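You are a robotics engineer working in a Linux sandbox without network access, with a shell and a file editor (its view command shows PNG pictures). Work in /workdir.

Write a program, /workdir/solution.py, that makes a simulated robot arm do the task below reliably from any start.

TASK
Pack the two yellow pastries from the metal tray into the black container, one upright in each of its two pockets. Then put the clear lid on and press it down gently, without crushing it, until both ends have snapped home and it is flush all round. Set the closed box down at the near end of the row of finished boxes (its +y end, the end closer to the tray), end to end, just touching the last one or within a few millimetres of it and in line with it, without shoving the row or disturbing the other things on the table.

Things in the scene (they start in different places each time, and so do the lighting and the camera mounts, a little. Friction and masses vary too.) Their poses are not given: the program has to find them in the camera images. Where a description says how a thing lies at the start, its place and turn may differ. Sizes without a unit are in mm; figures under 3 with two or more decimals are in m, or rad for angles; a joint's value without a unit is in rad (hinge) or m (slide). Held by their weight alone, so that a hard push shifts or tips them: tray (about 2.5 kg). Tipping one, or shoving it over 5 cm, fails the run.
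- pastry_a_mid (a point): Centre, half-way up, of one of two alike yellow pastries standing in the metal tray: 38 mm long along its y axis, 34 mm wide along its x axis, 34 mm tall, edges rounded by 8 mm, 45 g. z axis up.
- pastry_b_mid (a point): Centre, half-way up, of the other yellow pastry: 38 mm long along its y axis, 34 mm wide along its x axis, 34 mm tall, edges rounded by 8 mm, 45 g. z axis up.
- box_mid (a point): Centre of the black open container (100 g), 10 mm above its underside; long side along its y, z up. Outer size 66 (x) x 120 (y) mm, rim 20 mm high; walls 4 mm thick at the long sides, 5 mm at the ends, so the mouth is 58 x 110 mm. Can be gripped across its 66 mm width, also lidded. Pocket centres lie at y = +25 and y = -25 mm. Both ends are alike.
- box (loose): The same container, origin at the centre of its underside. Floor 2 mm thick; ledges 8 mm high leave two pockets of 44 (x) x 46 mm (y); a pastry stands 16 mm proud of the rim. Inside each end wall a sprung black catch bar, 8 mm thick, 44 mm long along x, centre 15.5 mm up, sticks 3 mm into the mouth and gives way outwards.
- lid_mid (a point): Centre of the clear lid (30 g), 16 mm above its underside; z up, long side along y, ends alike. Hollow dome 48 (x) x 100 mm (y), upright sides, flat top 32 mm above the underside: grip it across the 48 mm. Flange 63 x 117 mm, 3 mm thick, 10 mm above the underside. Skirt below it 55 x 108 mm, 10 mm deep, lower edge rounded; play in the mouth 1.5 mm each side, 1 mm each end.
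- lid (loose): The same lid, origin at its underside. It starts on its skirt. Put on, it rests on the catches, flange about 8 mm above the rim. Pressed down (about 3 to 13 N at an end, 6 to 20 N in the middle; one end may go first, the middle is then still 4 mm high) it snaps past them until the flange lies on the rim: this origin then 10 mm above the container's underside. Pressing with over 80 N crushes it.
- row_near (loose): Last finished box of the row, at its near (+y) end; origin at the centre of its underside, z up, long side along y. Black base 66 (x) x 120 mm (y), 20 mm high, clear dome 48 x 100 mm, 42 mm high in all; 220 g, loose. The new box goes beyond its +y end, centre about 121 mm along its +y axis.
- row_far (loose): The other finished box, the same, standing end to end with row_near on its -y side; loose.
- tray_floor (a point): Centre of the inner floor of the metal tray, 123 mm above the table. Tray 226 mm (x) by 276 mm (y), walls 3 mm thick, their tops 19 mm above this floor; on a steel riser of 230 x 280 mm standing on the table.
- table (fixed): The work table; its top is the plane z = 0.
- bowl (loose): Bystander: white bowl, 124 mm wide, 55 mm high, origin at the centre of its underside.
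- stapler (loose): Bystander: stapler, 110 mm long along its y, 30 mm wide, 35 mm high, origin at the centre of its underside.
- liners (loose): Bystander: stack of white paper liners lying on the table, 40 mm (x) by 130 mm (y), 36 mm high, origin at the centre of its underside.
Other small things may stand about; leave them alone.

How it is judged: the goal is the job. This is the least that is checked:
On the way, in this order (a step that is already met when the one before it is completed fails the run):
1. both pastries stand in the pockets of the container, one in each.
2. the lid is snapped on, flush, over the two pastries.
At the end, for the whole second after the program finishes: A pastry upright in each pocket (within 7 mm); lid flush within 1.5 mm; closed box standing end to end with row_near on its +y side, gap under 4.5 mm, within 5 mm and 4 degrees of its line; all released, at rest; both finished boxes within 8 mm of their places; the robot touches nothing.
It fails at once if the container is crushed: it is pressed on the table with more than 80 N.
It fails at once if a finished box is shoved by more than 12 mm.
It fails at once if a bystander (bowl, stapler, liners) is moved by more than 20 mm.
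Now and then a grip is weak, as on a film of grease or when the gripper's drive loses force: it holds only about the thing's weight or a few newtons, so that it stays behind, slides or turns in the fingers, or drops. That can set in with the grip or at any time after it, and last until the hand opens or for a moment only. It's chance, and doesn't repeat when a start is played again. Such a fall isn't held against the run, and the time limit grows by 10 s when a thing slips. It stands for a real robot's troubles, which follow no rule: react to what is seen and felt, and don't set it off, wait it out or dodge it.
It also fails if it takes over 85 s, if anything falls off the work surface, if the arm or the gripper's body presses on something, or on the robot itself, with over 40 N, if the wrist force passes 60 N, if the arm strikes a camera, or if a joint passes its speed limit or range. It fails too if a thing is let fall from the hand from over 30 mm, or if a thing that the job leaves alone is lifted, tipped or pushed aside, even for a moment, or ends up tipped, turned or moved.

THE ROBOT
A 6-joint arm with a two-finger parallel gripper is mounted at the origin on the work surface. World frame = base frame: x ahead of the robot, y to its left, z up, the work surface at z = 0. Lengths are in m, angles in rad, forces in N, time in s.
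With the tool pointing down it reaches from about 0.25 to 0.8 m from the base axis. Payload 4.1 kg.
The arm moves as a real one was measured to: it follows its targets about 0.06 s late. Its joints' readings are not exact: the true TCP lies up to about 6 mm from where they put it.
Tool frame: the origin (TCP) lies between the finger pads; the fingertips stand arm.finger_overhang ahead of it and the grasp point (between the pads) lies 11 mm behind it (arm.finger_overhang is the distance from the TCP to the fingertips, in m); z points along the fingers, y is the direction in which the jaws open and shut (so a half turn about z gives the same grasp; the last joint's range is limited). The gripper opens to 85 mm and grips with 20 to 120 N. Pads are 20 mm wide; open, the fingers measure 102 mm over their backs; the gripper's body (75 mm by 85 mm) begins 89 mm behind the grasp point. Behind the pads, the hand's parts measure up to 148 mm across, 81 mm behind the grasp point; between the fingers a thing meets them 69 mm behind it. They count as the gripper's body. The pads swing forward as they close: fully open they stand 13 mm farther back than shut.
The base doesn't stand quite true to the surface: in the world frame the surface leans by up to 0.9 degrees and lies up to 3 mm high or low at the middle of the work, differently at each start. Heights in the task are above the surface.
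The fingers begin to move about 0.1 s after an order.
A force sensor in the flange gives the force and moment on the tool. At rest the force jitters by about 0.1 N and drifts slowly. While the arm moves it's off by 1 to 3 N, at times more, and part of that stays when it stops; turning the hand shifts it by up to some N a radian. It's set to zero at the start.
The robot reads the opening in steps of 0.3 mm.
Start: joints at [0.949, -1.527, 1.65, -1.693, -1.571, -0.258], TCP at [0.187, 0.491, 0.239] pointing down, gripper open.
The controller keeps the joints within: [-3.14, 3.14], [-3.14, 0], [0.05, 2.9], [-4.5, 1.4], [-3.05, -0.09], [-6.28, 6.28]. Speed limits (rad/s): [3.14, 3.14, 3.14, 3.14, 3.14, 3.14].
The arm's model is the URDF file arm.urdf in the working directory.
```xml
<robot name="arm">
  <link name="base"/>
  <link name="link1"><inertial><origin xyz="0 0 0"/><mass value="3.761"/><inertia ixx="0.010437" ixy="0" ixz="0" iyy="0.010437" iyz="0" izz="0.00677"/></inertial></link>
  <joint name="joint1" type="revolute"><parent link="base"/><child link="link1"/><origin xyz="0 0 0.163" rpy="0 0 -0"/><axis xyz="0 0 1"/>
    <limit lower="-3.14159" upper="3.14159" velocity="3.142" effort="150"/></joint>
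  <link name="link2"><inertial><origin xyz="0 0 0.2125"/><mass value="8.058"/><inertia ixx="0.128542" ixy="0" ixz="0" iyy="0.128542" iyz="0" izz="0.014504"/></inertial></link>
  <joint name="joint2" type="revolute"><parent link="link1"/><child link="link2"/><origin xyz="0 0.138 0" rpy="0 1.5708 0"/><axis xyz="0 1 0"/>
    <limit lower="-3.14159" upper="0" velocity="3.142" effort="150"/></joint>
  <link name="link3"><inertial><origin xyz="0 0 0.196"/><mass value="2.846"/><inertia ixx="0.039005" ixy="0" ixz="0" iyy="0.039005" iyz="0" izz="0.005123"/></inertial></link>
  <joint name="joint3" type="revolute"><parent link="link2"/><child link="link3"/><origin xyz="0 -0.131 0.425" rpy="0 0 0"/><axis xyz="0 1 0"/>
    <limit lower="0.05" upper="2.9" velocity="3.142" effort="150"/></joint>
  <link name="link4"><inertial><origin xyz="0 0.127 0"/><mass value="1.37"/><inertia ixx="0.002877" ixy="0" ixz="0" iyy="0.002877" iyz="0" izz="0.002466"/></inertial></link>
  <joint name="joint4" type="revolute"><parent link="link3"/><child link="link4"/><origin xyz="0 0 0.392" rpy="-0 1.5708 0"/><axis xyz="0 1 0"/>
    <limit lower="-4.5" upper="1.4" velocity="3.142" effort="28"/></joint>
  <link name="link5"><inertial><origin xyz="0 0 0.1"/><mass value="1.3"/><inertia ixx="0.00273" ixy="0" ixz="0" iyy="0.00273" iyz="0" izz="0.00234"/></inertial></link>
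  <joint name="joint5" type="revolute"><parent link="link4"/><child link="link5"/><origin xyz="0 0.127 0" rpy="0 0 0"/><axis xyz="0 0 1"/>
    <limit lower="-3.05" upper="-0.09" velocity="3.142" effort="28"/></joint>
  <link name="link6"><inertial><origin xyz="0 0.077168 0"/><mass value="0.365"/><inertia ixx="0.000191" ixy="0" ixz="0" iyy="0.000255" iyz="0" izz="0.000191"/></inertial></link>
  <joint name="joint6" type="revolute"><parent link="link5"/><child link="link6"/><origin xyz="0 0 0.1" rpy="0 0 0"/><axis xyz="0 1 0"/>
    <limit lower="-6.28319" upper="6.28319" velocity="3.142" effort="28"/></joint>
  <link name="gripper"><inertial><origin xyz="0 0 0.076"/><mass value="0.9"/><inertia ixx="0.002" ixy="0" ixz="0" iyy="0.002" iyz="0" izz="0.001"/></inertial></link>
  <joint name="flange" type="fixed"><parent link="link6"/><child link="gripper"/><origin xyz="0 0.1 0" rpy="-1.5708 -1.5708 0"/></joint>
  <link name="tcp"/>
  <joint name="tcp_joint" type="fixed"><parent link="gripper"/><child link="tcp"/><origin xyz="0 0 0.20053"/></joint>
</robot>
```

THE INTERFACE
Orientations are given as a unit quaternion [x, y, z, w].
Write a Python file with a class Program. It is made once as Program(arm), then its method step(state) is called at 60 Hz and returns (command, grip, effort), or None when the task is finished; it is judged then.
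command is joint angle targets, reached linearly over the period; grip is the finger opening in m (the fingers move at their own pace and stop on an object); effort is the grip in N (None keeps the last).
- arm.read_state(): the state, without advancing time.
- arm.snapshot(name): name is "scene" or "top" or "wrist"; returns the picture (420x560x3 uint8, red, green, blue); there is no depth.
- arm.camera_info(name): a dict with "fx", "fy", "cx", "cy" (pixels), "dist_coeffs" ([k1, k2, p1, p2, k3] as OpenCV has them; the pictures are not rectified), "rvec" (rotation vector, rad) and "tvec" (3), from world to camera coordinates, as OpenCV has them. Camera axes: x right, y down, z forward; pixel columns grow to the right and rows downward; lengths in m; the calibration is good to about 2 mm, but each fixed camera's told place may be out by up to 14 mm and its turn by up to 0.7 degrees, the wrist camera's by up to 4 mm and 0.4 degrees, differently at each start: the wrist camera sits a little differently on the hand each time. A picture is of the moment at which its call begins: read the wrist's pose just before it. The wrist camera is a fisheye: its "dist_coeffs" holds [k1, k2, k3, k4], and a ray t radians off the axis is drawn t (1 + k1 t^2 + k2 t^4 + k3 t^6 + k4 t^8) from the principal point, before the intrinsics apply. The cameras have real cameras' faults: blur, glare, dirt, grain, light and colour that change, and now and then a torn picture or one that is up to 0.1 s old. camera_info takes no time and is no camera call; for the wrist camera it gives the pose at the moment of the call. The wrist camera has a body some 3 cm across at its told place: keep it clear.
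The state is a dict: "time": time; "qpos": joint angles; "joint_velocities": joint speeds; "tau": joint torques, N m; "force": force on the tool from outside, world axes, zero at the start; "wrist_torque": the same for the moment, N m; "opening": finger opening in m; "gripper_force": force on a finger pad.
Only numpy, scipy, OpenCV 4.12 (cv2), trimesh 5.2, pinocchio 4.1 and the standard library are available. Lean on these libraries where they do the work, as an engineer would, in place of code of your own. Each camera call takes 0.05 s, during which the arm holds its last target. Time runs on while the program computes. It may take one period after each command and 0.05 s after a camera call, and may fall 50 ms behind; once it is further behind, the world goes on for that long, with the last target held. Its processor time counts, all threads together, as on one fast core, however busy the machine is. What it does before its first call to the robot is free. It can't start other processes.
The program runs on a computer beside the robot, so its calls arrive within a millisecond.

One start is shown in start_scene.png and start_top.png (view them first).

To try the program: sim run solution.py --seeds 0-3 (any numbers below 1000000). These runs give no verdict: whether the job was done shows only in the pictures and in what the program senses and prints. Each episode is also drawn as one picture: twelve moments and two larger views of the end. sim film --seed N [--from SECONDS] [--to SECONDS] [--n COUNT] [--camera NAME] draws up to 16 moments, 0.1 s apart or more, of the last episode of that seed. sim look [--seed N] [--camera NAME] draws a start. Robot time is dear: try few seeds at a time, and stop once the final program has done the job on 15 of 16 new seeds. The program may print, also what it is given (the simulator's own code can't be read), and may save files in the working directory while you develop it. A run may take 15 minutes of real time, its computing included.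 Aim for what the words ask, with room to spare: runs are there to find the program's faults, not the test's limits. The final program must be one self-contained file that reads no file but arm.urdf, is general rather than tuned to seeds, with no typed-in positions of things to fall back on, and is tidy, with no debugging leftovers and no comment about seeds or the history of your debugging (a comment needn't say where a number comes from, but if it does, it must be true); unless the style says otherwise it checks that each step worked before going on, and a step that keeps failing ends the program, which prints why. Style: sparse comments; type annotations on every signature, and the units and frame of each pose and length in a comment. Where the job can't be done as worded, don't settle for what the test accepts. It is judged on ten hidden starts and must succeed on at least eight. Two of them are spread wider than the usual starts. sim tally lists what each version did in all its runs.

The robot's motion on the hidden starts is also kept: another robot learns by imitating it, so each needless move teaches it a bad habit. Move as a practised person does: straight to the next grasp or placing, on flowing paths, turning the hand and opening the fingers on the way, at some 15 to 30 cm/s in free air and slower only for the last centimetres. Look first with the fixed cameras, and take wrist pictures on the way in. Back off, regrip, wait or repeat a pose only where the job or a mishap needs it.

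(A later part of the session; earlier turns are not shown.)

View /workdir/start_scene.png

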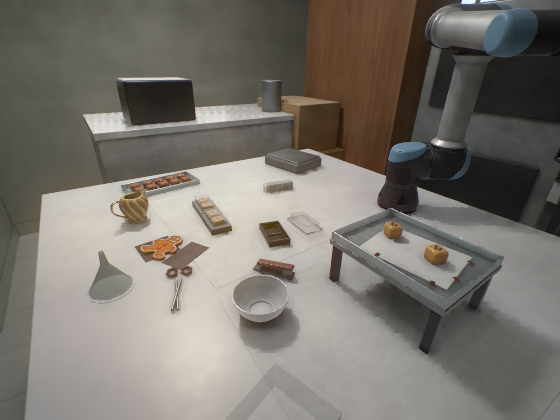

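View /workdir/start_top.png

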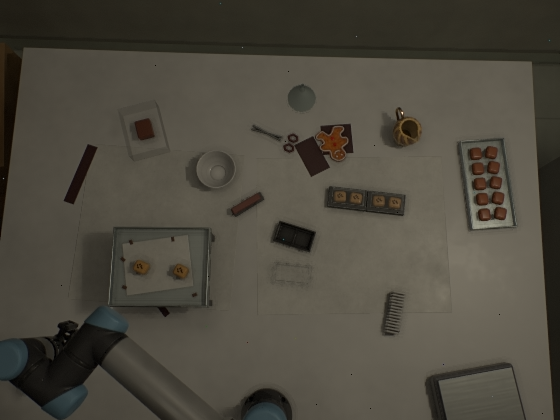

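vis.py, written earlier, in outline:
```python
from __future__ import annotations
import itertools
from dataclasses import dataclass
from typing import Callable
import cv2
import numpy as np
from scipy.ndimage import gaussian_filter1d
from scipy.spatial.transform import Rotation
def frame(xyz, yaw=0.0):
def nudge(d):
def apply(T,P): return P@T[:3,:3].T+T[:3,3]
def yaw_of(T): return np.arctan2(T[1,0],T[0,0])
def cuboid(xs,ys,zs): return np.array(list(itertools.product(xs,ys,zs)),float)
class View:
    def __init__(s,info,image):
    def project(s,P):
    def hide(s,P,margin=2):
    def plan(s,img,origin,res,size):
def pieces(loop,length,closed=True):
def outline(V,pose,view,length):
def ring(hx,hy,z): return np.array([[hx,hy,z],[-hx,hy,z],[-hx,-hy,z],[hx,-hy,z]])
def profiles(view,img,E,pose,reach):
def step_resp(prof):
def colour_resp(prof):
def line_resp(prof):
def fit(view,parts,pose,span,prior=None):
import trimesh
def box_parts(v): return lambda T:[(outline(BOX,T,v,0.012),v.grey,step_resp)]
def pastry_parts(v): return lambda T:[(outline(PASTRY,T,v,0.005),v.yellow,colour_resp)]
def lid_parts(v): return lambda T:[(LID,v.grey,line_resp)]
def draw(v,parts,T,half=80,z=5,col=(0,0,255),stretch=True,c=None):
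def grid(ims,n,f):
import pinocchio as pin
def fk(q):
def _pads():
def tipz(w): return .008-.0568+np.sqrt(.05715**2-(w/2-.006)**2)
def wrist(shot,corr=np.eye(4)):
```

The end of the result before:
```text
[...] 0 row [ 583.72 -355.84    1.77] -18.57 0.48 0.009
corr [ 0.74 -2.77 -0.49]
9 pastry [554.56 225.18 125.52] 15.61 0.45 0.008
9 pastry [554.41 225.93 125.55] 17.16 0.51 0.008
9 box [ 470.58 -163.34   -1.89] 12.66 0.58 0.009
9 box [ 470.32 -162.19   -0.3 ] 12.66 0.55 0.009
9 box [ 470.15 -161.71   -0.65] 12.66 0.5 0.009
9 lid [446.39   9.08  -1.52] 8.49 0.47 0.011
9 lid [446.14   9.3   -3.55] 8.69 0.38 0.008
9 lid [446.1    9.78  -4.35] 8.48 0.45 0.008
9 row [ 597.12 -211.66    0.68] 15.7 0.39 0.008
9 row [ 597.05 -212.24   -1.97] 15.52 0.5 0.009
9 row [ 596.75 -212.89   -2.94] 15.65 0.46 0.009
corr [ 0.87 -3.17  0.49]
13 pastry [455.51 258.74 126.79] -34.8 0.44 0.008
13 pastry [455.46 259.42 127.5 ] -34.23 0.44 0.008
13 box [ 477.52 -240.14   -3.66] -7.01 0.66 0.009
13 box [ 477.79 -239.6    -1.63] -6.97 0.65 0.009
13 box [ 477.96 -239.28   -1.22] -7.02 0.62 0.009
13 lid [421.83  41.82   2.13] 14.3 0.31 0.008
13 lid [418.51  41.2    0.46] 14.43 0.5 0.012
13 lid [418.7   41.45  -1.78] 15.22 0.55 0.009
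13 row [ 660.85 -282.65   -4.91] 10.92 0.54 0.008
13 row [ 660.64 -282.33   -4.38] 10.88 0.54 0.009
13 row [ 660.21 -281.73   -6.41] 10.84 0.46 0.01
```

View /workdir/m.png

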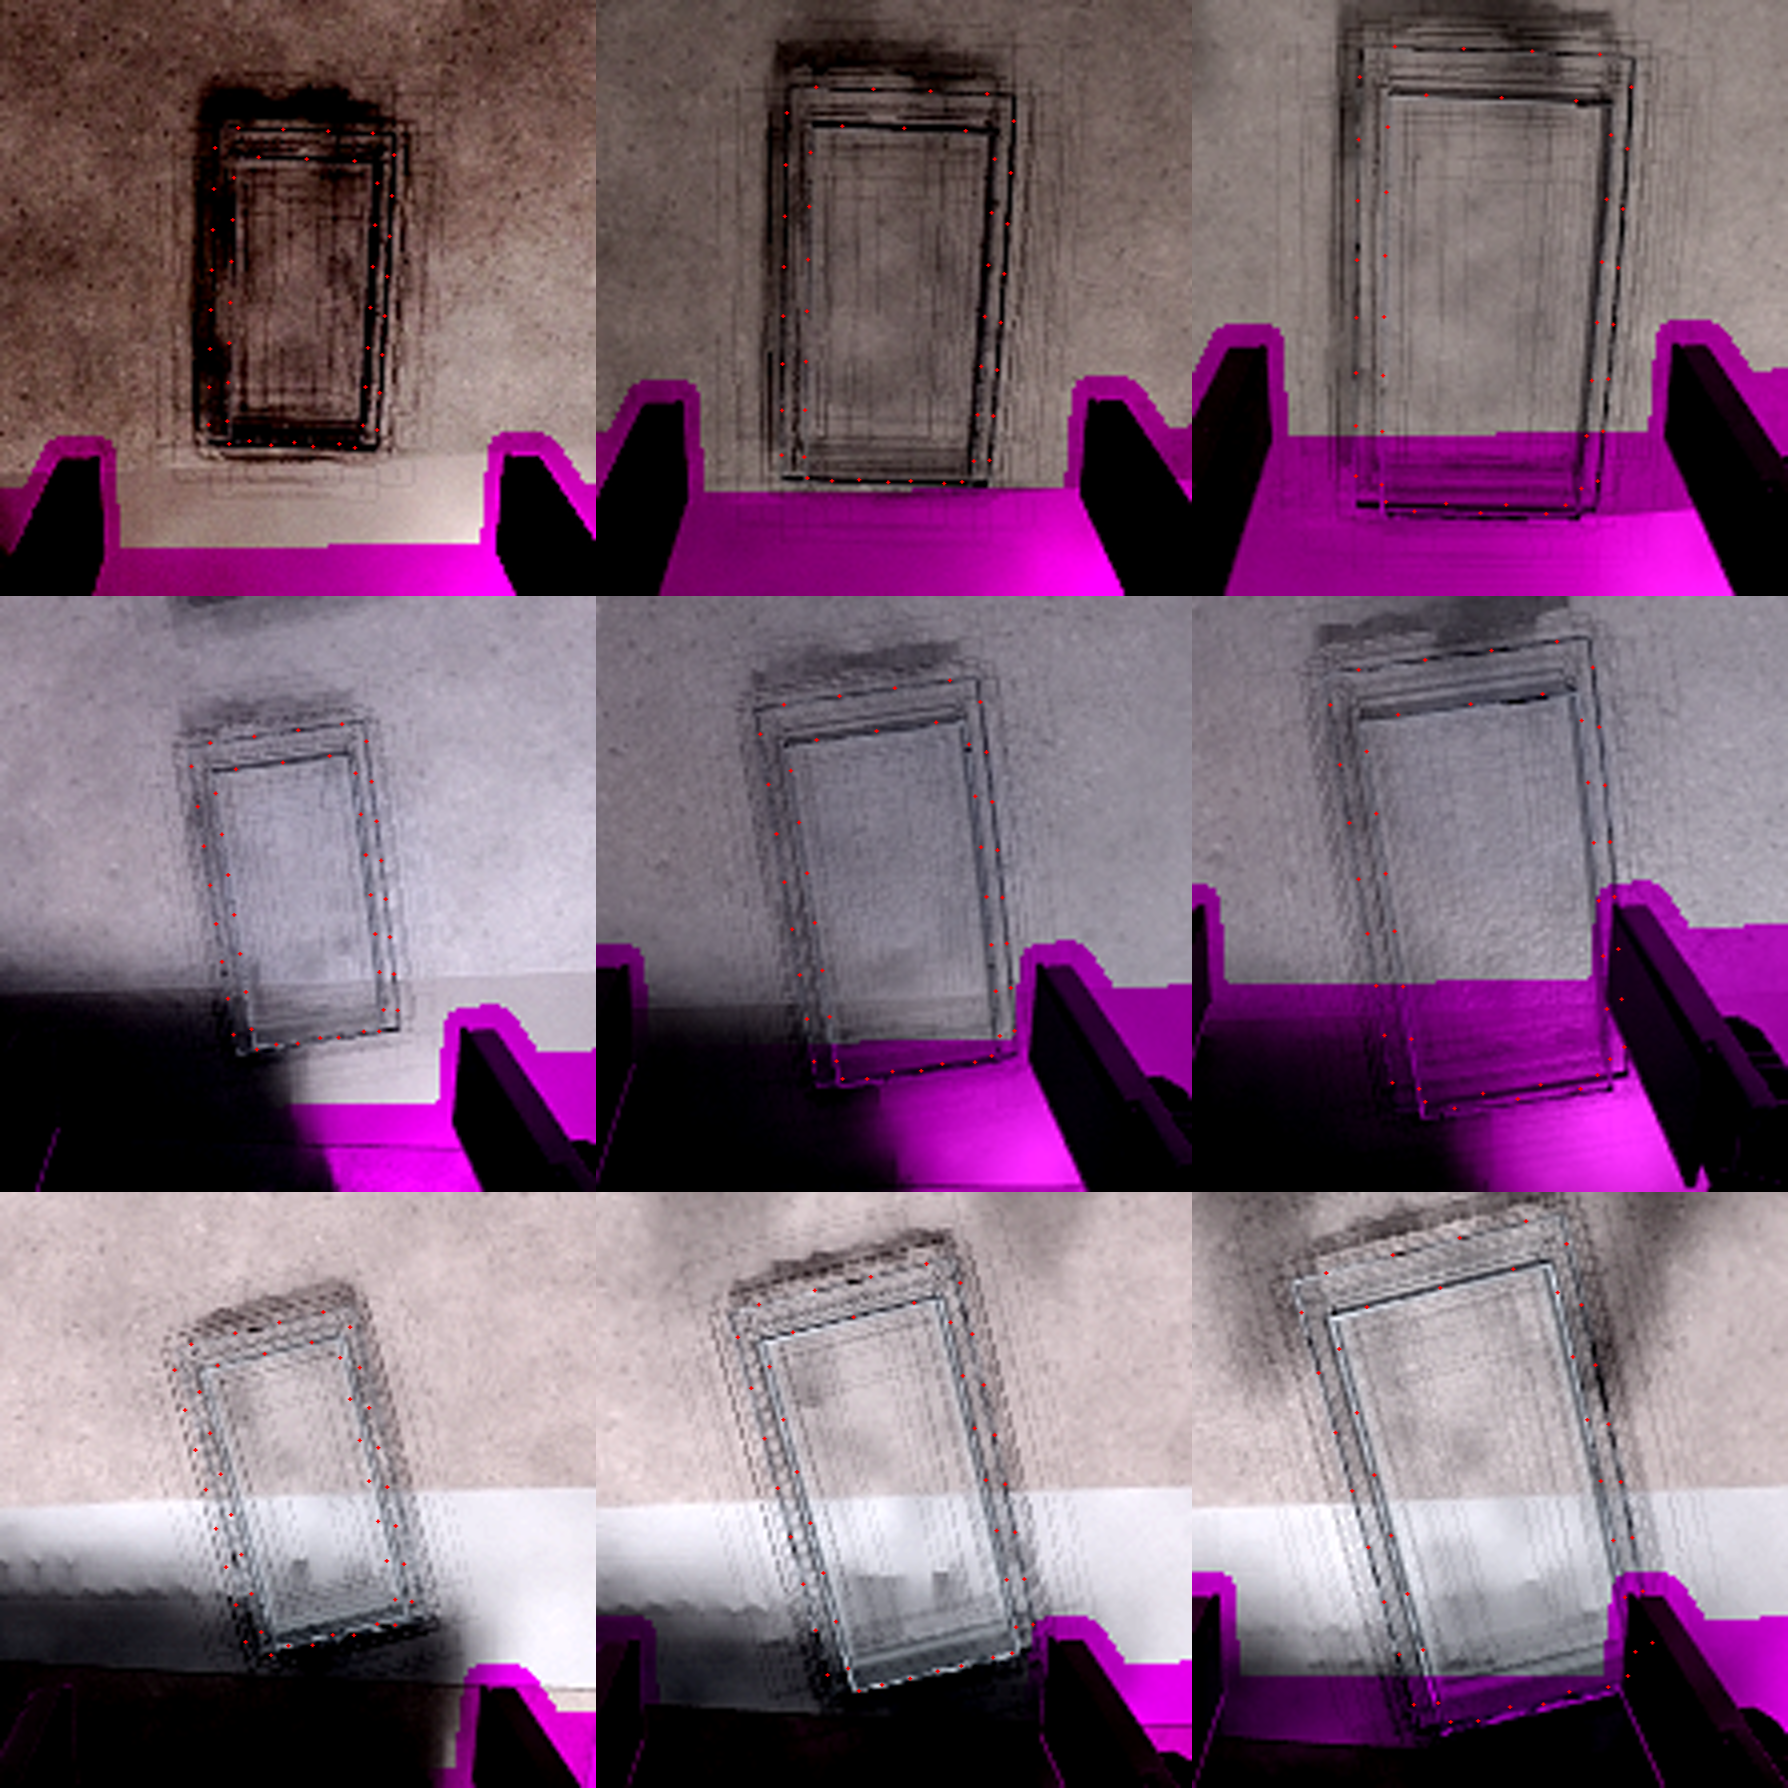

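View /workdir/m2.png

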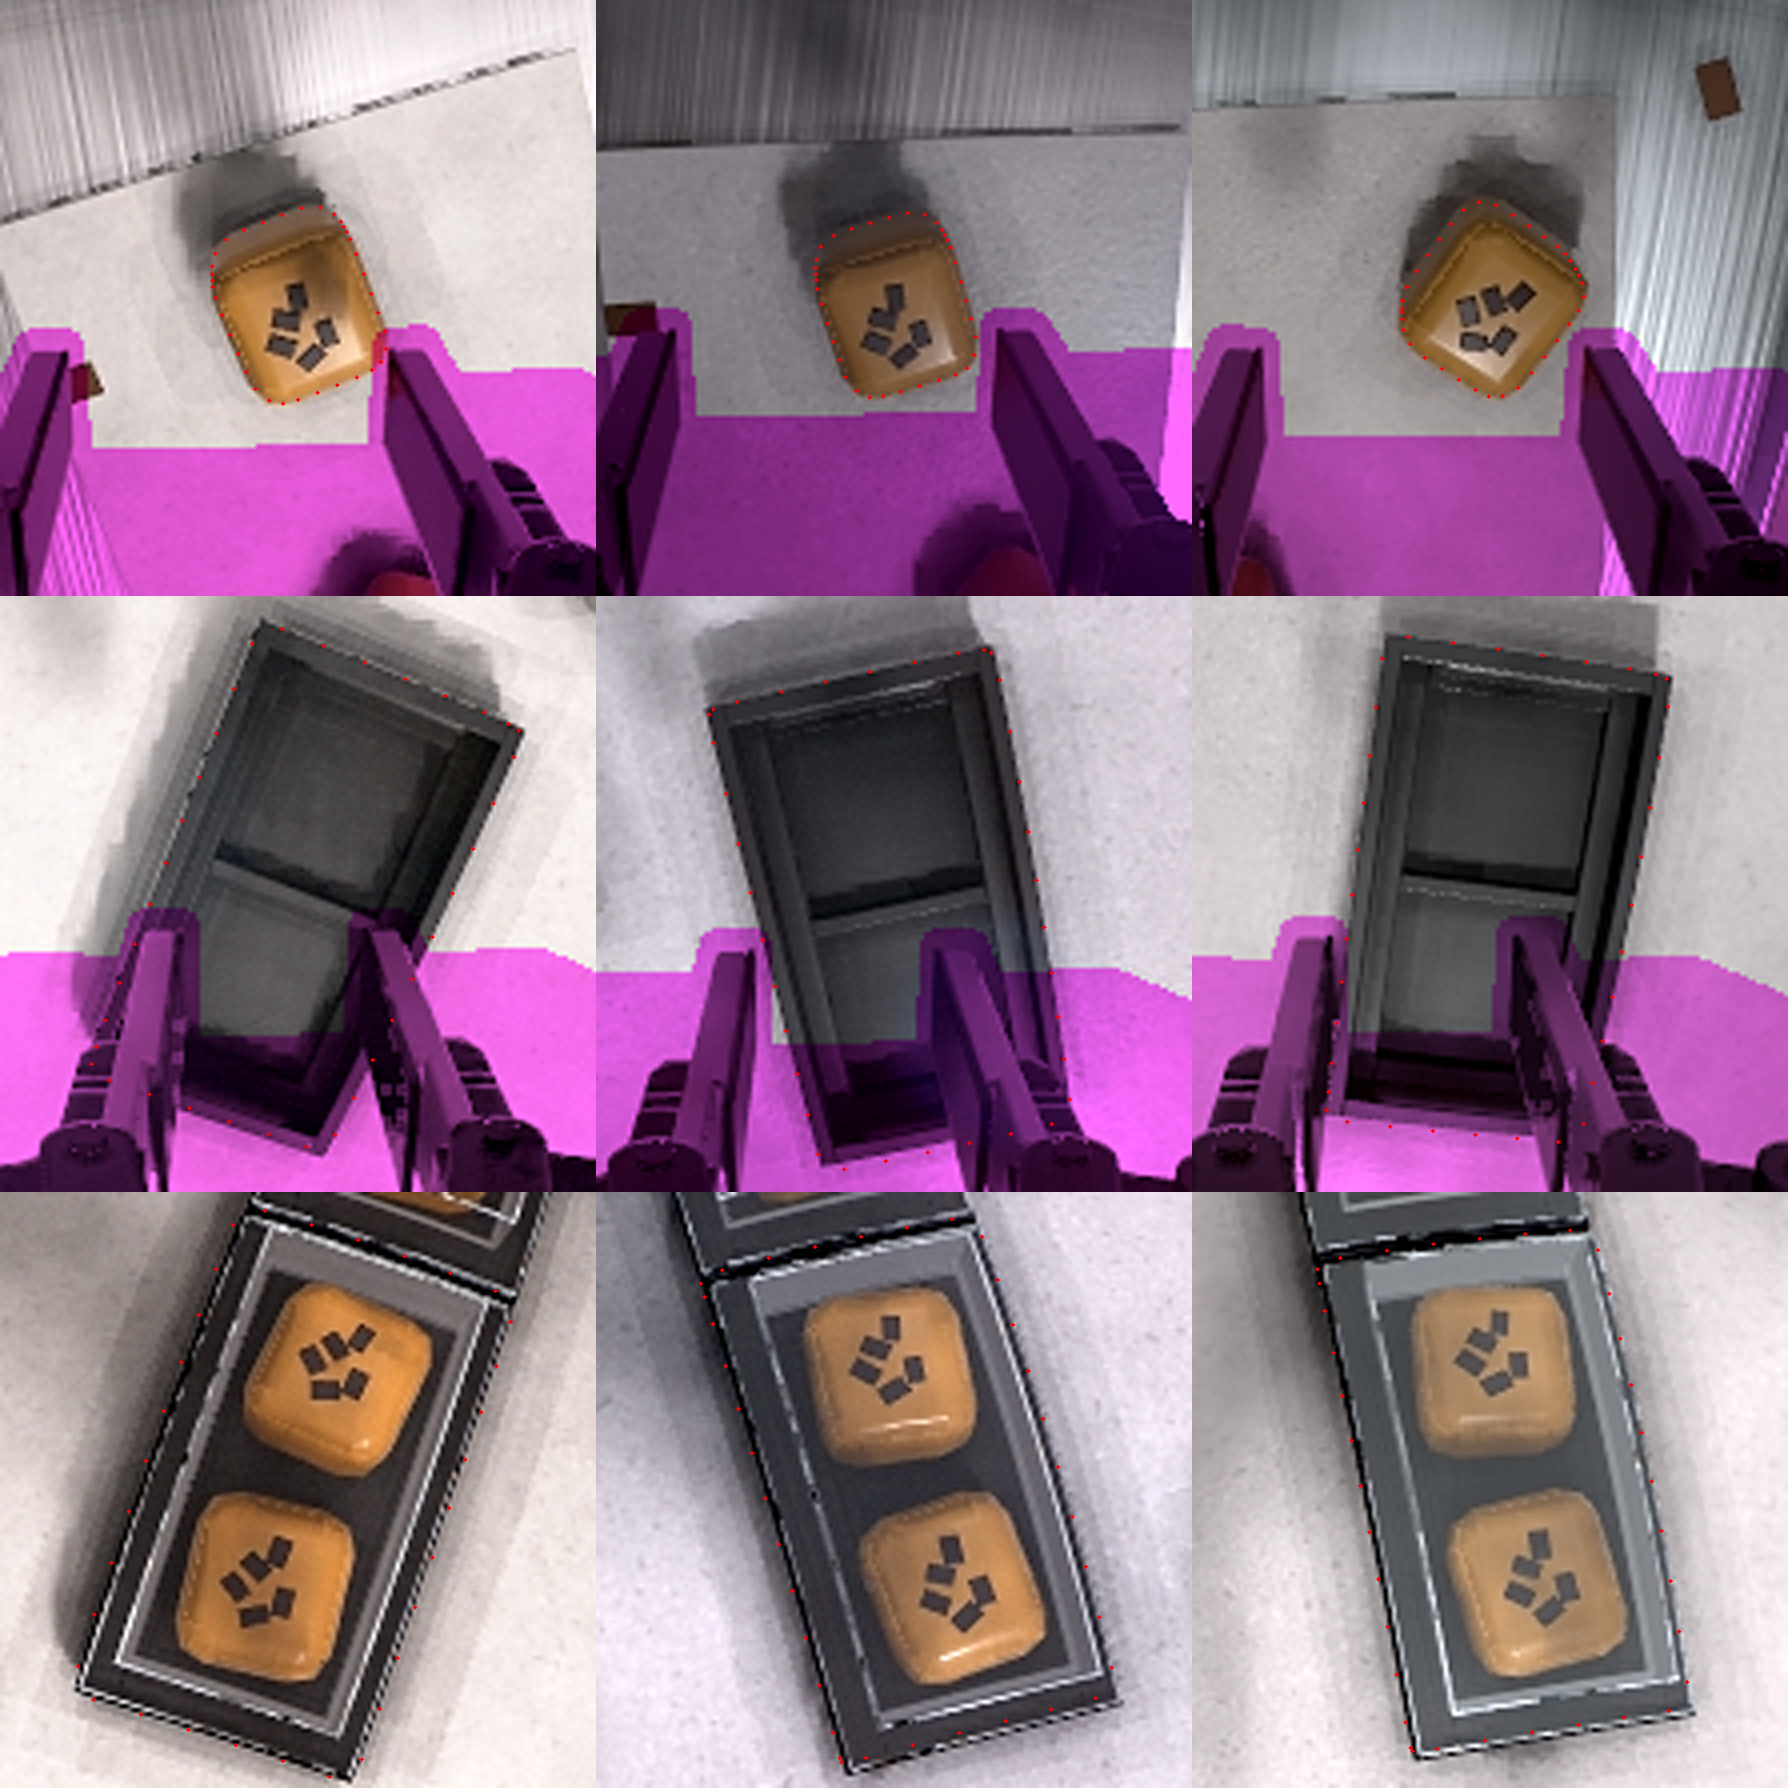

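```bash
cd /workdir; cat > coarse.py <<'E'
from vis import *
RES=0.003
AREA=(0.15,-0.72,0.85,0.72)
def plan(v,img,z,area=AREA,res=RES):
    return v.plan(img,frame([area[0],area[1],z]),res,(round((area[2]-area[0])/res),round((area[3]-area[1])/res)))
def shifted(a,dx,dy):
    return cv2.warpAffine(a,np.array([[1,0,dx/RES],[0,1,dy/RES]]),a.shape[::-1],flags=cv2.INTER_LINEAR|cv2.WARP_INVERSE_MAP)
def steer(gxx,gxy,gyy,c,s): return c*c*gxx+2*c*s*gxy+s*s*gyy
def streak(a,c,s,length):
    n=int(length/RES/2)*2+1;k=np.zeros((n,n),np.float32);h=n//2
    cv2.line(k,(round(h-h*c),round(h-h*s)),(round(h+h*c),round(h+h*s)),1)
    return cv2.filter2D(a,-1,k/k.sum())
def rect_search(maps,score,step=np.radians(5),count=1,area=AREA,yaws=None):
    h,w=maps[0].shape;found=[]
    for yaw in np.arange(-np.pi/2,np.pi/2,step) if yaws is None else yaws:
        c,s=np.cos(yaw),np.sin(yaw);W,H=int(w*abs(c)+h*abs(s)),int(w*abs(s)+h*abs(c))
        R=np.array([[c,-s],[s,c]]);M=np.c_[R,np.array([w,h])/2-R@[W/2,H/2]]
        S=score(*[cv2.warpAffine(m,M,(W,H),flags=cv2.INTER_LINEAR|cv2.WARP_INVERSE_MAP,borderMode=cv2.BORDER_REPLICATE) for m in maps])
        for _ in range(count):
            _,val,_,p=cv2.minMaxLoc(S);cv2.circle(S,p,10,-9,-1)
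            xy=np.array(area[:2])+RES*(M@[*p,1])
            if area[0]<xy[0]<area[2] and area[1]<xy[1]<area[3]: found.append((val,xy,yaw))
    found.sort(key=lambda f:-f[0]);out=[]
    for f in found:
        if all(np.linalg.norm(f[1]-o[1])>0.025 for o in out): out.append(f)
    return out
def at(a,dx,dy): return np.roll(a,(-round(dy/RES),-round(dx/RES)),(0,1))
def n(l): return 2*int(l/RES/2)+1
def dark_rect(hx,hy):
    def score(g,*more):
        side=cv2.blur(g,(3,n(1.8*hy)));end=cv2.blur(g,(n(1.6*hx),3));m=0.006
        S=np.minimum(np.minimum(at(side,hx+m,0)-at(side,hx-m,0),at(side,-hx-m,0)-at(side,-hx+m,0)),np.minimum(at(end,0,hy+m)-at(end,0,hy-m),at(end,0,-hy-m)-at(end,0,-hy+m)))
        return S
    return score
def lid_score(g,mask):
    gx=cv2.blur(g,(1,9));gy=cv2.blur(g,(7,1))
    rx=np.abs(gx-cv2.blur(gx,(5,1)));ry=np.abs(gy-cv2.blur(gy,(1,5)))
    rx=np.minimum(rx,.04);ry=np.minimum(ry,.04)
    D=cv2.blur(rx-0.7*ry,(4,n(.09)));E=cv2.blur(ry-0.7*rx,(n(.045),4))
    a,b,c,d=at(D,.0285,0),at(D,-.0265,0),at(E,0,.055),at(E,0,-.052)
    return (a+b+c+d)/4+np.minimum(np.minimum(a,b),np.minimum(c,d))-mask
def tray_score(g):
    gx=cv2.blur(g,(1,15));gy=cv2.blur(g,(15,1))
    rx=np.minimum(np.abs(cv2.Sobel(gx,-1,1,0,ksize=1)),.15);ry=np.minimum(np.abs(cv2.Sobel(gy,-1,0,1,ksize=1)),.15)
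    D=cv2.blur(rx,(3,n(.26)));E=cv2.blur(ry,(n(.21),3))
    return np.sqrt(np.maximum(np.sqrt(np.maximum(at(D,.113,0)*at(D,-.113,0)*at(E,0,.138)*at(E,0,-.138),0)),0))
def blobs(v,z):
    y=plan(v,v.yellow,z)
    S=cv2.GaussianBlur(y,(0,0),3)-cv2.dilate(cv2.GaussianBlur(y,(0,0),2),cv2.circle(np.zeros((29,29),np.uint8),(14,14),13,1,1))
    out=[]
    for _ in range(6):
        _,val,_,p=cv2.minMaxLoc(S);cv2.circle(S,p,10,-9,-1);out.append((round(val,2),np.array(AREA[:2])+RES*np.array(p)))
    return out
E
cat > t3.py <<'E'
from coarse import *
import pickle,time
ims=[]
for s in range(16):
    d=pickle.load(open(f'data/p0_{s}.pkl','rb'));v=View(d['top'][0],np.median(d['top'][1],0).astype(np.uint8))
    t=time.time()
    g=np.log(plan(v,v.grey,.015)+.1);y=plan(v,v.yellow,.035)
    box=rect_search([g],dark_rect(.033,.06),count=2);t1=time.time()
    def rowsc(g,y):
        yb=cv2.blur(y,(7,7))
        return np.minimum(dark_rect(.033,.121)(g),np.min([at(yb,0,k) for k in (-.085,-.035,.035,.085)],0)*2)
    row=rect_search([g,y],rowsc,count=2)
    tray=rect_search([np.log(plan(v,v.grey,.14)+.1)],tray_score,count=1)
    busy=(np.abs(g-cv2.GaussianBlur(g,(0,0),5))>0.2).astype(np.float32)
    lid=rect_search([g,cv2.blur(busy,(17,17))*.1],lid_score,count=2)
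    f=lambda r:' '.join(f'{a[0]:.3f}' for a in r[:3])
    print(s,'box',f(box),'| row',f(row),'| tray',f(tray),'| lid',f(lid),round(t1-t,2),round(time.time()-t,2))
    for c in ['top','scene','wrist']:
        print('     ',c,[(a,np.round(b*1e3).astype(int).tolist()) for a,b in blobs(View(d[c][0],d[c][1][0]),.145)[:4]])
    im=v.rgb[...,::-1].copy()
    for r,hx,hy,z,col in [(box,.033,.06,.015,(0,0,255)),(row,.033,.121,.015,(0,255,0)),(tray,.113,.138,.14,(255,0,0)),(lid,.032,.058,.015,(255,0,255))]:
        cv2.polylines(im,[np.round(v.project(apply(frame([*r[0][1],z],r[0][2]),ring(hx,hy,0)))).astype(np.int32)],True,col,1)
    ims.append(im[120:370,40:500])
grid(ims,4,'m.png')
E
python3 t3.py
```

View /workdir/m.png

```text
0 box 0.708 0.286 0.158 | row 0.157 0.096 0.080 | tray 0.108 0.074 0.066 | lid 0.037 0.035 0.035 0.15 0.95
      top [(0.21, [453, 360]), (0.18, [420, 462]), (0.15, [831, 384]), (0.06, [168, 717])]
      scene [(0.14, [846, -3]), (0.12, [381, 450]), (0.12, [420, 345]), (0.05, [696, 195])]
      wrist [(0.25, [402, 459]), (0.21, [438, 360]), (0.12, [657, 468]), (0.1, [624, 72])]
1 box 0.750 0.621 0.185 | row 0.135 0.128 0.110 | tray 0.117 0.079 0.078 | lid 0.037 0.033 0.032 0.15 0.98
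      top [(0.23, [402, 489]), (0.21, [423, 390]), (0.09, [813, 408]), (0.06, [285, 315])]
      scene [(0.12, [438, 471]), (0.11, [846, 99]), (0.1, [456, 378]), (0.05, [762, 183])]
      wrist [(0.27, [402, 474]), (0.23, [423, 378]), (0.13, [645, 471]), (0.11, [618, 78])]
2 box 0.601 0.440 0.223 | row 0.239 0.143 0.108 | tray 0.126 0.097 0.080 | lid 0.030 0.025 0.024 0.15 0.99
      top [(0.22, [408, 324]), (0.22, [378, 426]), (0.15, [831, 393]), (0.1, [846, -393])]
      scene [(0.13, [405, 336]), (0.12, [375, 432]), (0.11, [840, 102]), (0.09, [723, 204])]
      wrist [(0.24, [363, 423]), (0.23, [387, 321]), (0.12, [663, 465]), (0.1, [624, 69])]
3 box 0.406 0.307 0.206 | row 0.176 0.130 0.119 | tray 0.130 0.075 0.066 | lid 0.043 0.024 0.023 0.15 0.97
      top [(0.17, [531, 222]), (0.11, [582, 315]), (0.08, [294, 282]), (0.04, [231, 540])]
      scene [(0.21, [597, 339]), (0.21, [837, 78]), (0.14, [543, 252]), (0.06, [747, 201])]
      wrist [(0.16, [573, 342]), (0.16, [522, 249]), (0.12, [657, 468]), (0.11, [627, 72])]
4 box 0.642 0.566 0.204 | row 0.146 0.141 0.090 | tray 0.084 0.074 0.072 | lid 0.039 0.037 0.029 0.15 1.0
      top [(0.26, [432, 483]), (0.25, [426, 372]), (0.13, [813, 381]), (0.05, [789, -174])]
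      scene [(0.1, [423, 486]), (0.09, [837, 78]), (0.08, [417, 369]), (0.05, [846, 9])]
      wrist [(0.26, [429, 492]), (0.24, [426, 381]), (0.14, [648, 471]), (0.11, [624, 78])]
5 box 0.538 0.444 0.223 | row 0.169 0.157 0.124 | tray 0.119 0.069 0.069 | lid 0.036 0.034 0.031 0.15 0.98
      top [(0.19, [576, 372]), (0.14, [822, 384]), (0.13, [570, 252]), (0.07, [165, 702])]
      scene [(0.18, [576, 369]), (0.12, [573, 246]), (0.09, [840, 66]), (0.07, [159, -483])]
      wrist [(0.21, [564, 384]), (0.17, [558, 264]), (0.11, [618, 78]), (0.09, [657, 477])]
6 box 0.856 0.556 0.214 | row 0.100 0.080 0.072 | tray 0.100 0.071 0.070 | lid 0.030 0.028 0.028 0.17 1.01
      top [(0.23, [585, 243]), (0.22, [588, 339]), (0.13, [822, 381]), (0.04, [300, 288])]
      scene [(0.14, [600, 345]), (0.12, [600, 249]), (0.1, [150, -486]), (0.09, [840, 72])]
      wrist [(0.14, [585, 345]), (0.12, [657, 468]), (0.11, [585, 255]), (0.11, [624, 72])]
7 box 0.630 0.288 0.244 | row 0.196 0.087 0.078 | tray 0.136 0.081 0.071 | lid 0.036 0.031 0.024 0.17 1.01
      top [(0.24, [507, 201]), (0.23, [564, 285]), (0.09, [825, 387]), (0.07, [840, -396])]
      scene [(0.16, [555, 294]), (0.15, [846, 24]), (0.13, [498, 210]), (0.06, [723, 159])]
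      wrist [(0.12, [561, 288]), (0.12, [633, 66]), (0.11, [504, 210]), (0.06, [663, 465])]
8 box 0.693 0.383 0.301 | row 0.154 0.147 0.138 | tray 0.116 0.080 0.062 | lid 0.026 0.026 0.024 0.17 1.04
      top [(0.28, [513, 237]), (0.27, [459, 342]), (0.14, [822, 381]), (0.07, [837, -408])]
      scene [(0.14, [534, 255]), (0.14, [483, 360]), (0.07, [678, -21]), (0.07, [846, 87])]
      wrist [(0.21, [450, 357]), (0.15, [501, 249]), (0.11, [654, 468]), (0.11, [624, 66])]
9 box 0.597 0.221 0.163 | row 0.130 0.128 0.109 | tray 0.098 0.065 0.056 | lid 0.040 0.034 0.027 0.16 1.01
      top [(0.19, [573, 222]), (0.18, [537, 318]), (0.16, [831, 387]), (0.09, [816, -168])]
      scene [(0.16, [561, 234]), (0.1, [840, 108]), (0.1, [516, 327]), (0.09, [705, 180])]
      wrist [(0.2, [510, 327]), (0.13, [651, 471]), (0.12, [546, 234]), (0.1, [624, 78])]
10 box 0.846 0.597 0.379 | row 0.159 0.138 0.112 | tray 0.121 0.077 0.076 | lid 0.035 0.032 0.031 0.16 1.04
      top [(0.22, [447, 480]), (0.21, [450, 351]), (0.14, [825, 390]), (0.05, [801, -171])]
      scene [(0.15, [444, 483]), (0.13, [450, 354]), (0.08, [156, -444]), (0.07, [840, 93])]
      wrist [(0.23, [435, 477]), (0.21, [441, 354]), (0.13, [648, 468]), (0.1, [615, 81])]
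11 box 0.445 0.401 0.153 | row 0.108 0.103 0.088 | tray 0.069 0.069 0.065 | lid 0.048 0.041 0.034 0.16 0.99
      top [(0.14, [411, 501]), (0.13, [363, 399]), (0.09, [801, 384]), (0.04, [786, -171])]
      scene [(0.16, [444, 504]), (0.14, [150, -468]), (0.14, [399, 402]), (0.11, [846, 21])]
      wrist [(0.23, [372, 411]), (0.23, [417, 504]), (0.13, [654, 465]), (0.1, [630, 66])]
12 box 0.435 0.423 0.286 | row 0.159 0.108 0.076 | tray 0.117 0.069 0.067 | lid 0.036 0.029 0.025 0.16 1.02
      top [(0.22, [528, 435]), (0.22, [495, 312]), (0.12, [822, 399]), (0.07, [831, -387])]
      scene [(0.2, [543, 438]), (0.14, [510, 315]), (0.12, [846, 18]), (0.07, [156, -447])]
      wrist [(0.23, [510, 432]), (0.2, [483, 315]), (0.13, [654, 468]), (0.12, [630, 66])]
13 box 0.503 0.178 0.178 | row 0.095 0.085 0.072 | tray 0.121 0.061 0.061 | lid 0.032 0.031 0.030 0.13 0.97
      top [(0.15, [840, 396]), (0.13, [546, 363]), (0.12, [474, 264]), (0.07, [846, -387])]
      scene [(0.16, [528, 354]), (0.12, [153, -456]), (0.08, [456, 261]), (0.07, [837, 87])]
      wrist [(0.2, [456, 258]), (0.17, [525, 354]), (0.13, [660, 468]), (0.11, [627, 72])]
14 box 0.492 0.294 0.206 | row 0.145 0.137 0.132 | tray 0.128 0.077 0.075 | lid 0.035 0.031 0.029 0.14 0.88
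      top [(0.24, [417, 216]), (0.23, [405, 321]), (0.13, [819, 402]), (0.03, [603, -180])]
      scene [(0.2, [834, 93]), (0.16, [429, 324]), (0.13, [441, 222]), (0.09, [696, 186])]
      wrist [(0.15, [402, 321]), (0.13, [414, 219]), (0.12, [651, 468]), (0.1, [624, 69])]
15 box 0.474 0.471 0.212 | row 0.218 0.147 0.128 | tray 0.132 0.097 0.072 | lid 0.034 0.033 0.032 0.14 0.86
      top [(0.24, [483, 531]), (0.23, [504, 402]), (0.12, [822, 396]), (0.05, [294, 303])]
      scene [(0.21, [516, 396]), (0.18, [492, 519]), (0.09, [831, 90]), (0.09, [702, 216])]
      wrist [(0.23, [477, 522]), (0.16, [495, 399]), (0.09, [654, 468]), (0.04, [471, 240])]
```

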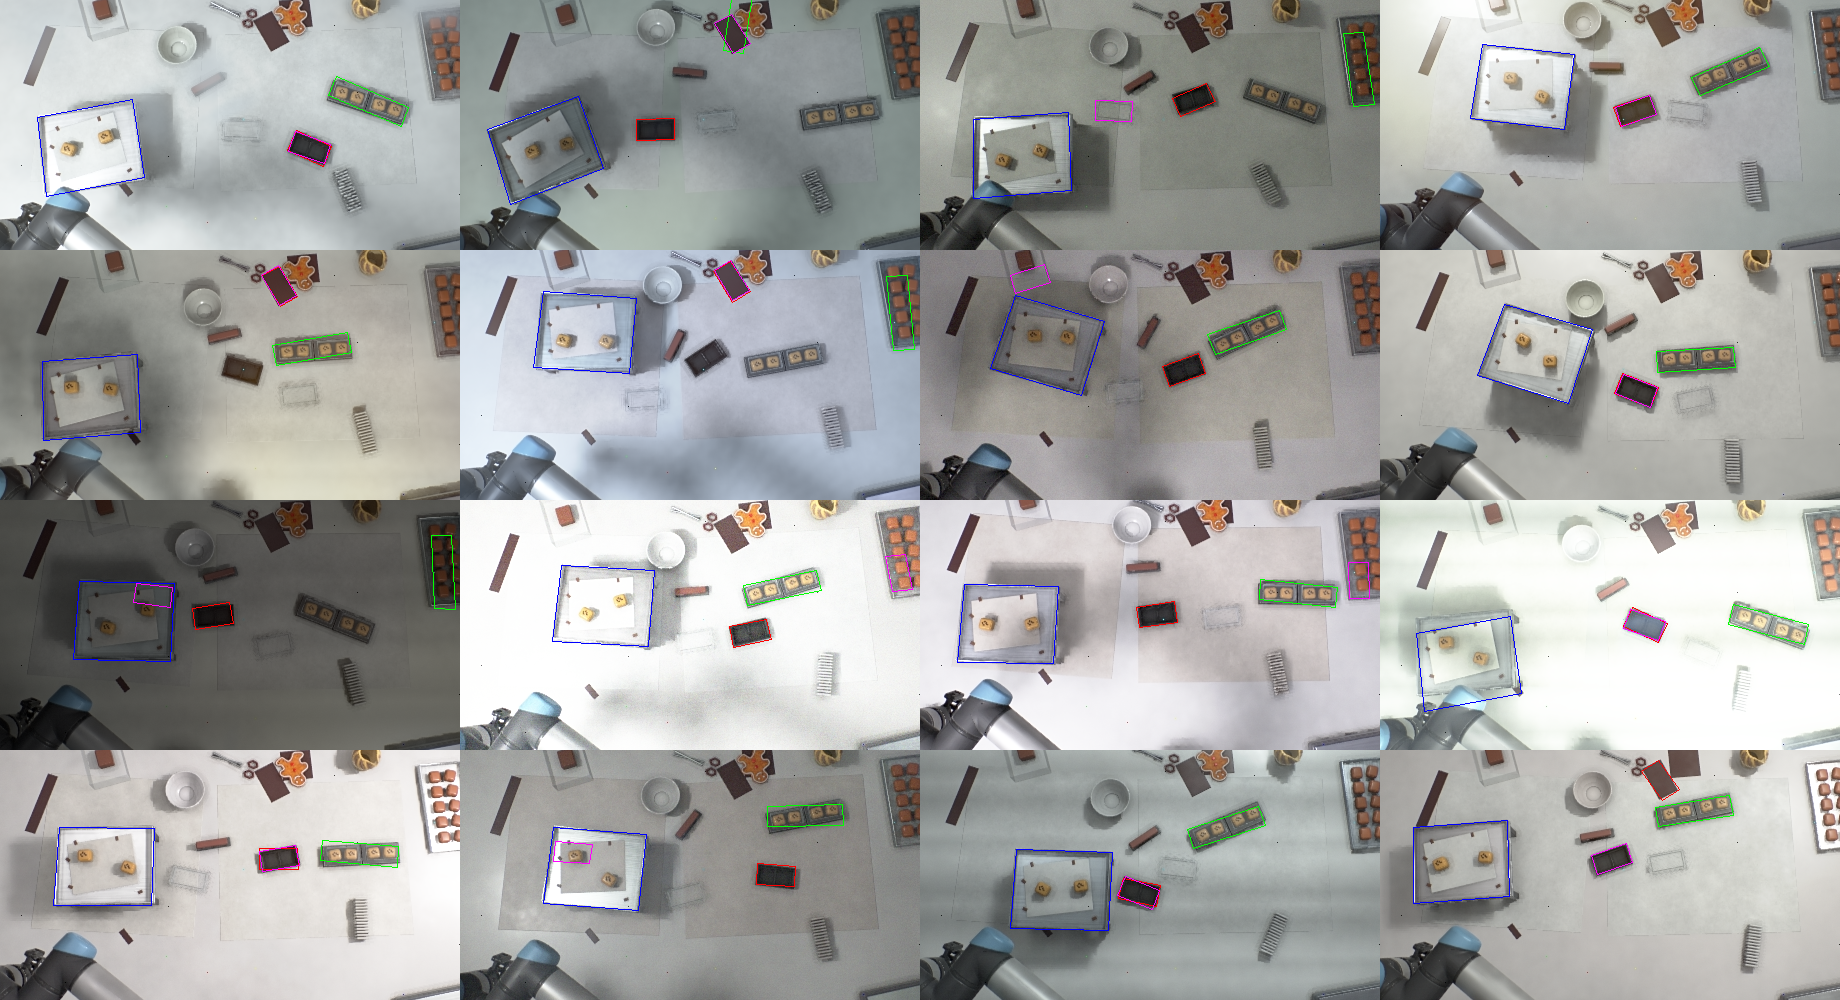

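```bash
cd /workdir; cat >> coarse.py <<'E'
def golden(v):
    rgb=v.rgb.astype(np.float32);r,g,b=cv2.split(rgb/np.median(rgb[60:300:6,100:460:6].reshape(-1,3),axis=0).astype(np.float32))
    return np.maximum(np.minimum(r-b,3*g-2*b-r),0)/(r+b+.3)
def row_score(y):
    yb=cv2.blur(y,(7,7))
    return np.min([at(yb,0,k) for k in (-.0855,-.0355,.0355,.0855)],0)-np.mean([at(yb,0,0),at(yb,0,.125),at(yb,0,-.125)]+[at(yb,a,b) for a in (-.033,.033) for b in (-.06,.06)],0)*1.5
def calm(g):
    b=cv2.GaussianBlur(g,(0,0),1);k=np.ones((5,5),np.uint8)
    return np.clip((0.32-cv2.dilate(cv2.morphologyEx(b,cv2.MORPH_GRADIENT,k),np.ones((3,3),np.uint8)))/0.1,0,1)
def lid_score(g,w):
    gx=cv2.blur(g,(1,9));gy=cv2.blur(g,(7,1))
    rx=np.abs(gx-cv2.blur(gx,(5,1)));ry=np.abs(gy-cv2.blur(gy,(1,5)))
    rx=np.minimum(rx,.03);ry=np.minimum(ry,.03)
    D=cv2.blur((rx-0.7*ry)*w,(5,n(.09)));E=cv2.blur((ry-0.7*rx)*w,(n(.045),5))
    a,b,c,d=at(D,.027,0),at(D,-.027,0),at(E,0,.054),at(E,0,-.054)
    return ((a+b+c+d)/4+np.minimum(np.minimum(a,b),np.minimum(c,d)))*cv2.blur(w,(n(.06),n(.11)))**2
E
cat > t3.py <<'E'
from coarse import *
import pickle,time
ims=[]
for s in range(16):
    d=pickle.load(open(f'data/p0_{s}.pkl','rb'));v=View(d['top'][0],np.mean(d['top'][1][:2],0).astype(np.uint8))
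    g=np.log(plan(v,v.grey,.015)+.1);y=plan(v,golden(v),.035)
    box=rect_search([g],dark_rect(.033,.06),count=2)
    fs=[fit(v,box_parts(v),frame([*b[1],0],b[2]),[.006,.006,0,0,0,.08]) for b in box[:3]]
    row=rect_search([y],row_score,count=2)
    lid=rect_search([g,calm(g)],lid_score,count=2)
    f=lambda r:' '.join(f'{a[0]:.3f}' for a in r[:3])
    print(s,'box',f(box),[(round(a[1],2),round(float(np.linalg.norm(a[0][:2,3])),2)) for a in fs],'| row',f(row),'| lid',f(lid))
    im=v.rgb[...,::-1].copy()
    for r,hx,hy,z,col in [(box,.033,.06,.015,(0,0,255)),(row,.033,.121,.015,(0,255,0)),(lid,.032,.058,.015,(255,0,255))]:
        cv2.polylines(im,[np.round(v.project(apply(frame([*r[0][1],z],r[0][2]),ring(hx,hy,0)))).astype(np.int32)],True,col,1)
    ims.append(im[120:370,40:500])
grid(ims,4,'m.png')
E
python3 t3.py
```

View /workdir/m.png

```text
0 box 0.710 0.286 0.159 [(0.58, 0.48), (0.54, 0.82), (0.05, 0.85)] | row 0.100 0.045 0.006 | lid 0.019 0.015 0.014
1 box 0.752 0.623 0.184 [(0.59, 0.5), (0.51, 0.78), (0.34, 1.04)] | row 0.068 0.005 0.003 | lid 0.024 0.012 0.012
2 box 0.601 0.437 0.222 [(0.46, 0.6), (0.11, 0.75), (0.3, 1.0)] | row 0.114 0.044 0.004 | lid 0.026 0.015 0.014
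3 box 0.410 0.306 0.207 [(0.46, 0.52), (0.49, 0.81), (0.23, 0.94)] | row 0.085 0.039 0.029 | lid 0.021 0.014 0.011
4 box 0.642 0.576 0.202 [(0.51, 0.79), (0.55, 0.5), (0.23, 0.67)] | row 0.112 0.056 0.023 | lid 0.018 0.015 0.012
5 box 0.540 0.445 0.224 [(0.51, 0.8), (0.56, 0.54), (0.34, 1.02)] | row 0.108 0.012 0.006 | lid 0.024 0.013 0.013
6 box 0.854 0.556 0.212 [(0.56, 0.53), (0.54, 0.8), (0.2, 0.96)] | row 0.103 0.010 0.008 | lid 0.026 0.012 0.010
7 box 0.632 0.288 0.243 [(0.53, 0.45), (0.5, 0.81), (0.18, 1.02)] | row 0.095 0.018 0.003 | lid 0.021 0.012 0.010
8 box 0.693 0.388 0.301 [(0.59, 0.52), (0.53, 0.81), (0.23, 0.94)] | row 0.107 0.011 0.005 | lid 0.017 0.013 0.013
9 box 0.597 0.216 0.178 [(0.52, 0.51), (0.1, 0.74), (0.07, 0.53)] | row 0.125 0.019 0.004 | lid 0.013 0.011 0.009
10 box 0.845 0.600 0.383 [(0.51, 0.5), (0.53, 0.8), (0.25, 0.68)] | row 0.092 0.007 0.003 | lid 0.018 0.014 0.012
11 box 0.463 0.355 0.163 [(0.49, 0.48), (0.43, 0.78), (0.25, 0.91)] | row 0.095 0.036 0.012 | lid 0.015 0.015 0.012
12 box 0.437 0.423 0.286 [(0.55, 0.56), (0.52, 0.81), (0.53, 0.72)] | row 0.089 0.011 0.006 | lid 0.020 0.013 0.012
13 box 0.504 0.174 0.172 [(0.67, 0.55), (0.1, 0.65), (0.16, 0.69)] | row 0.099 0.006 0.004 | lid 0.013 0.012 0.012
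14 box 0.487 0.292 0.193 [(0.6, 0.42), (0.46, 0.8), (0.17, 1.02)] | row 0.090 0.038 0.005 | lid 0.017 0.013 0.009
15 box 0.474 0.472 0.211 [(0.51, 0.8), (0.57, 0.53), (0.5, 0.76)] | row 0.102 0.005 0.003 | lid 0.028 0.012 0.011
```

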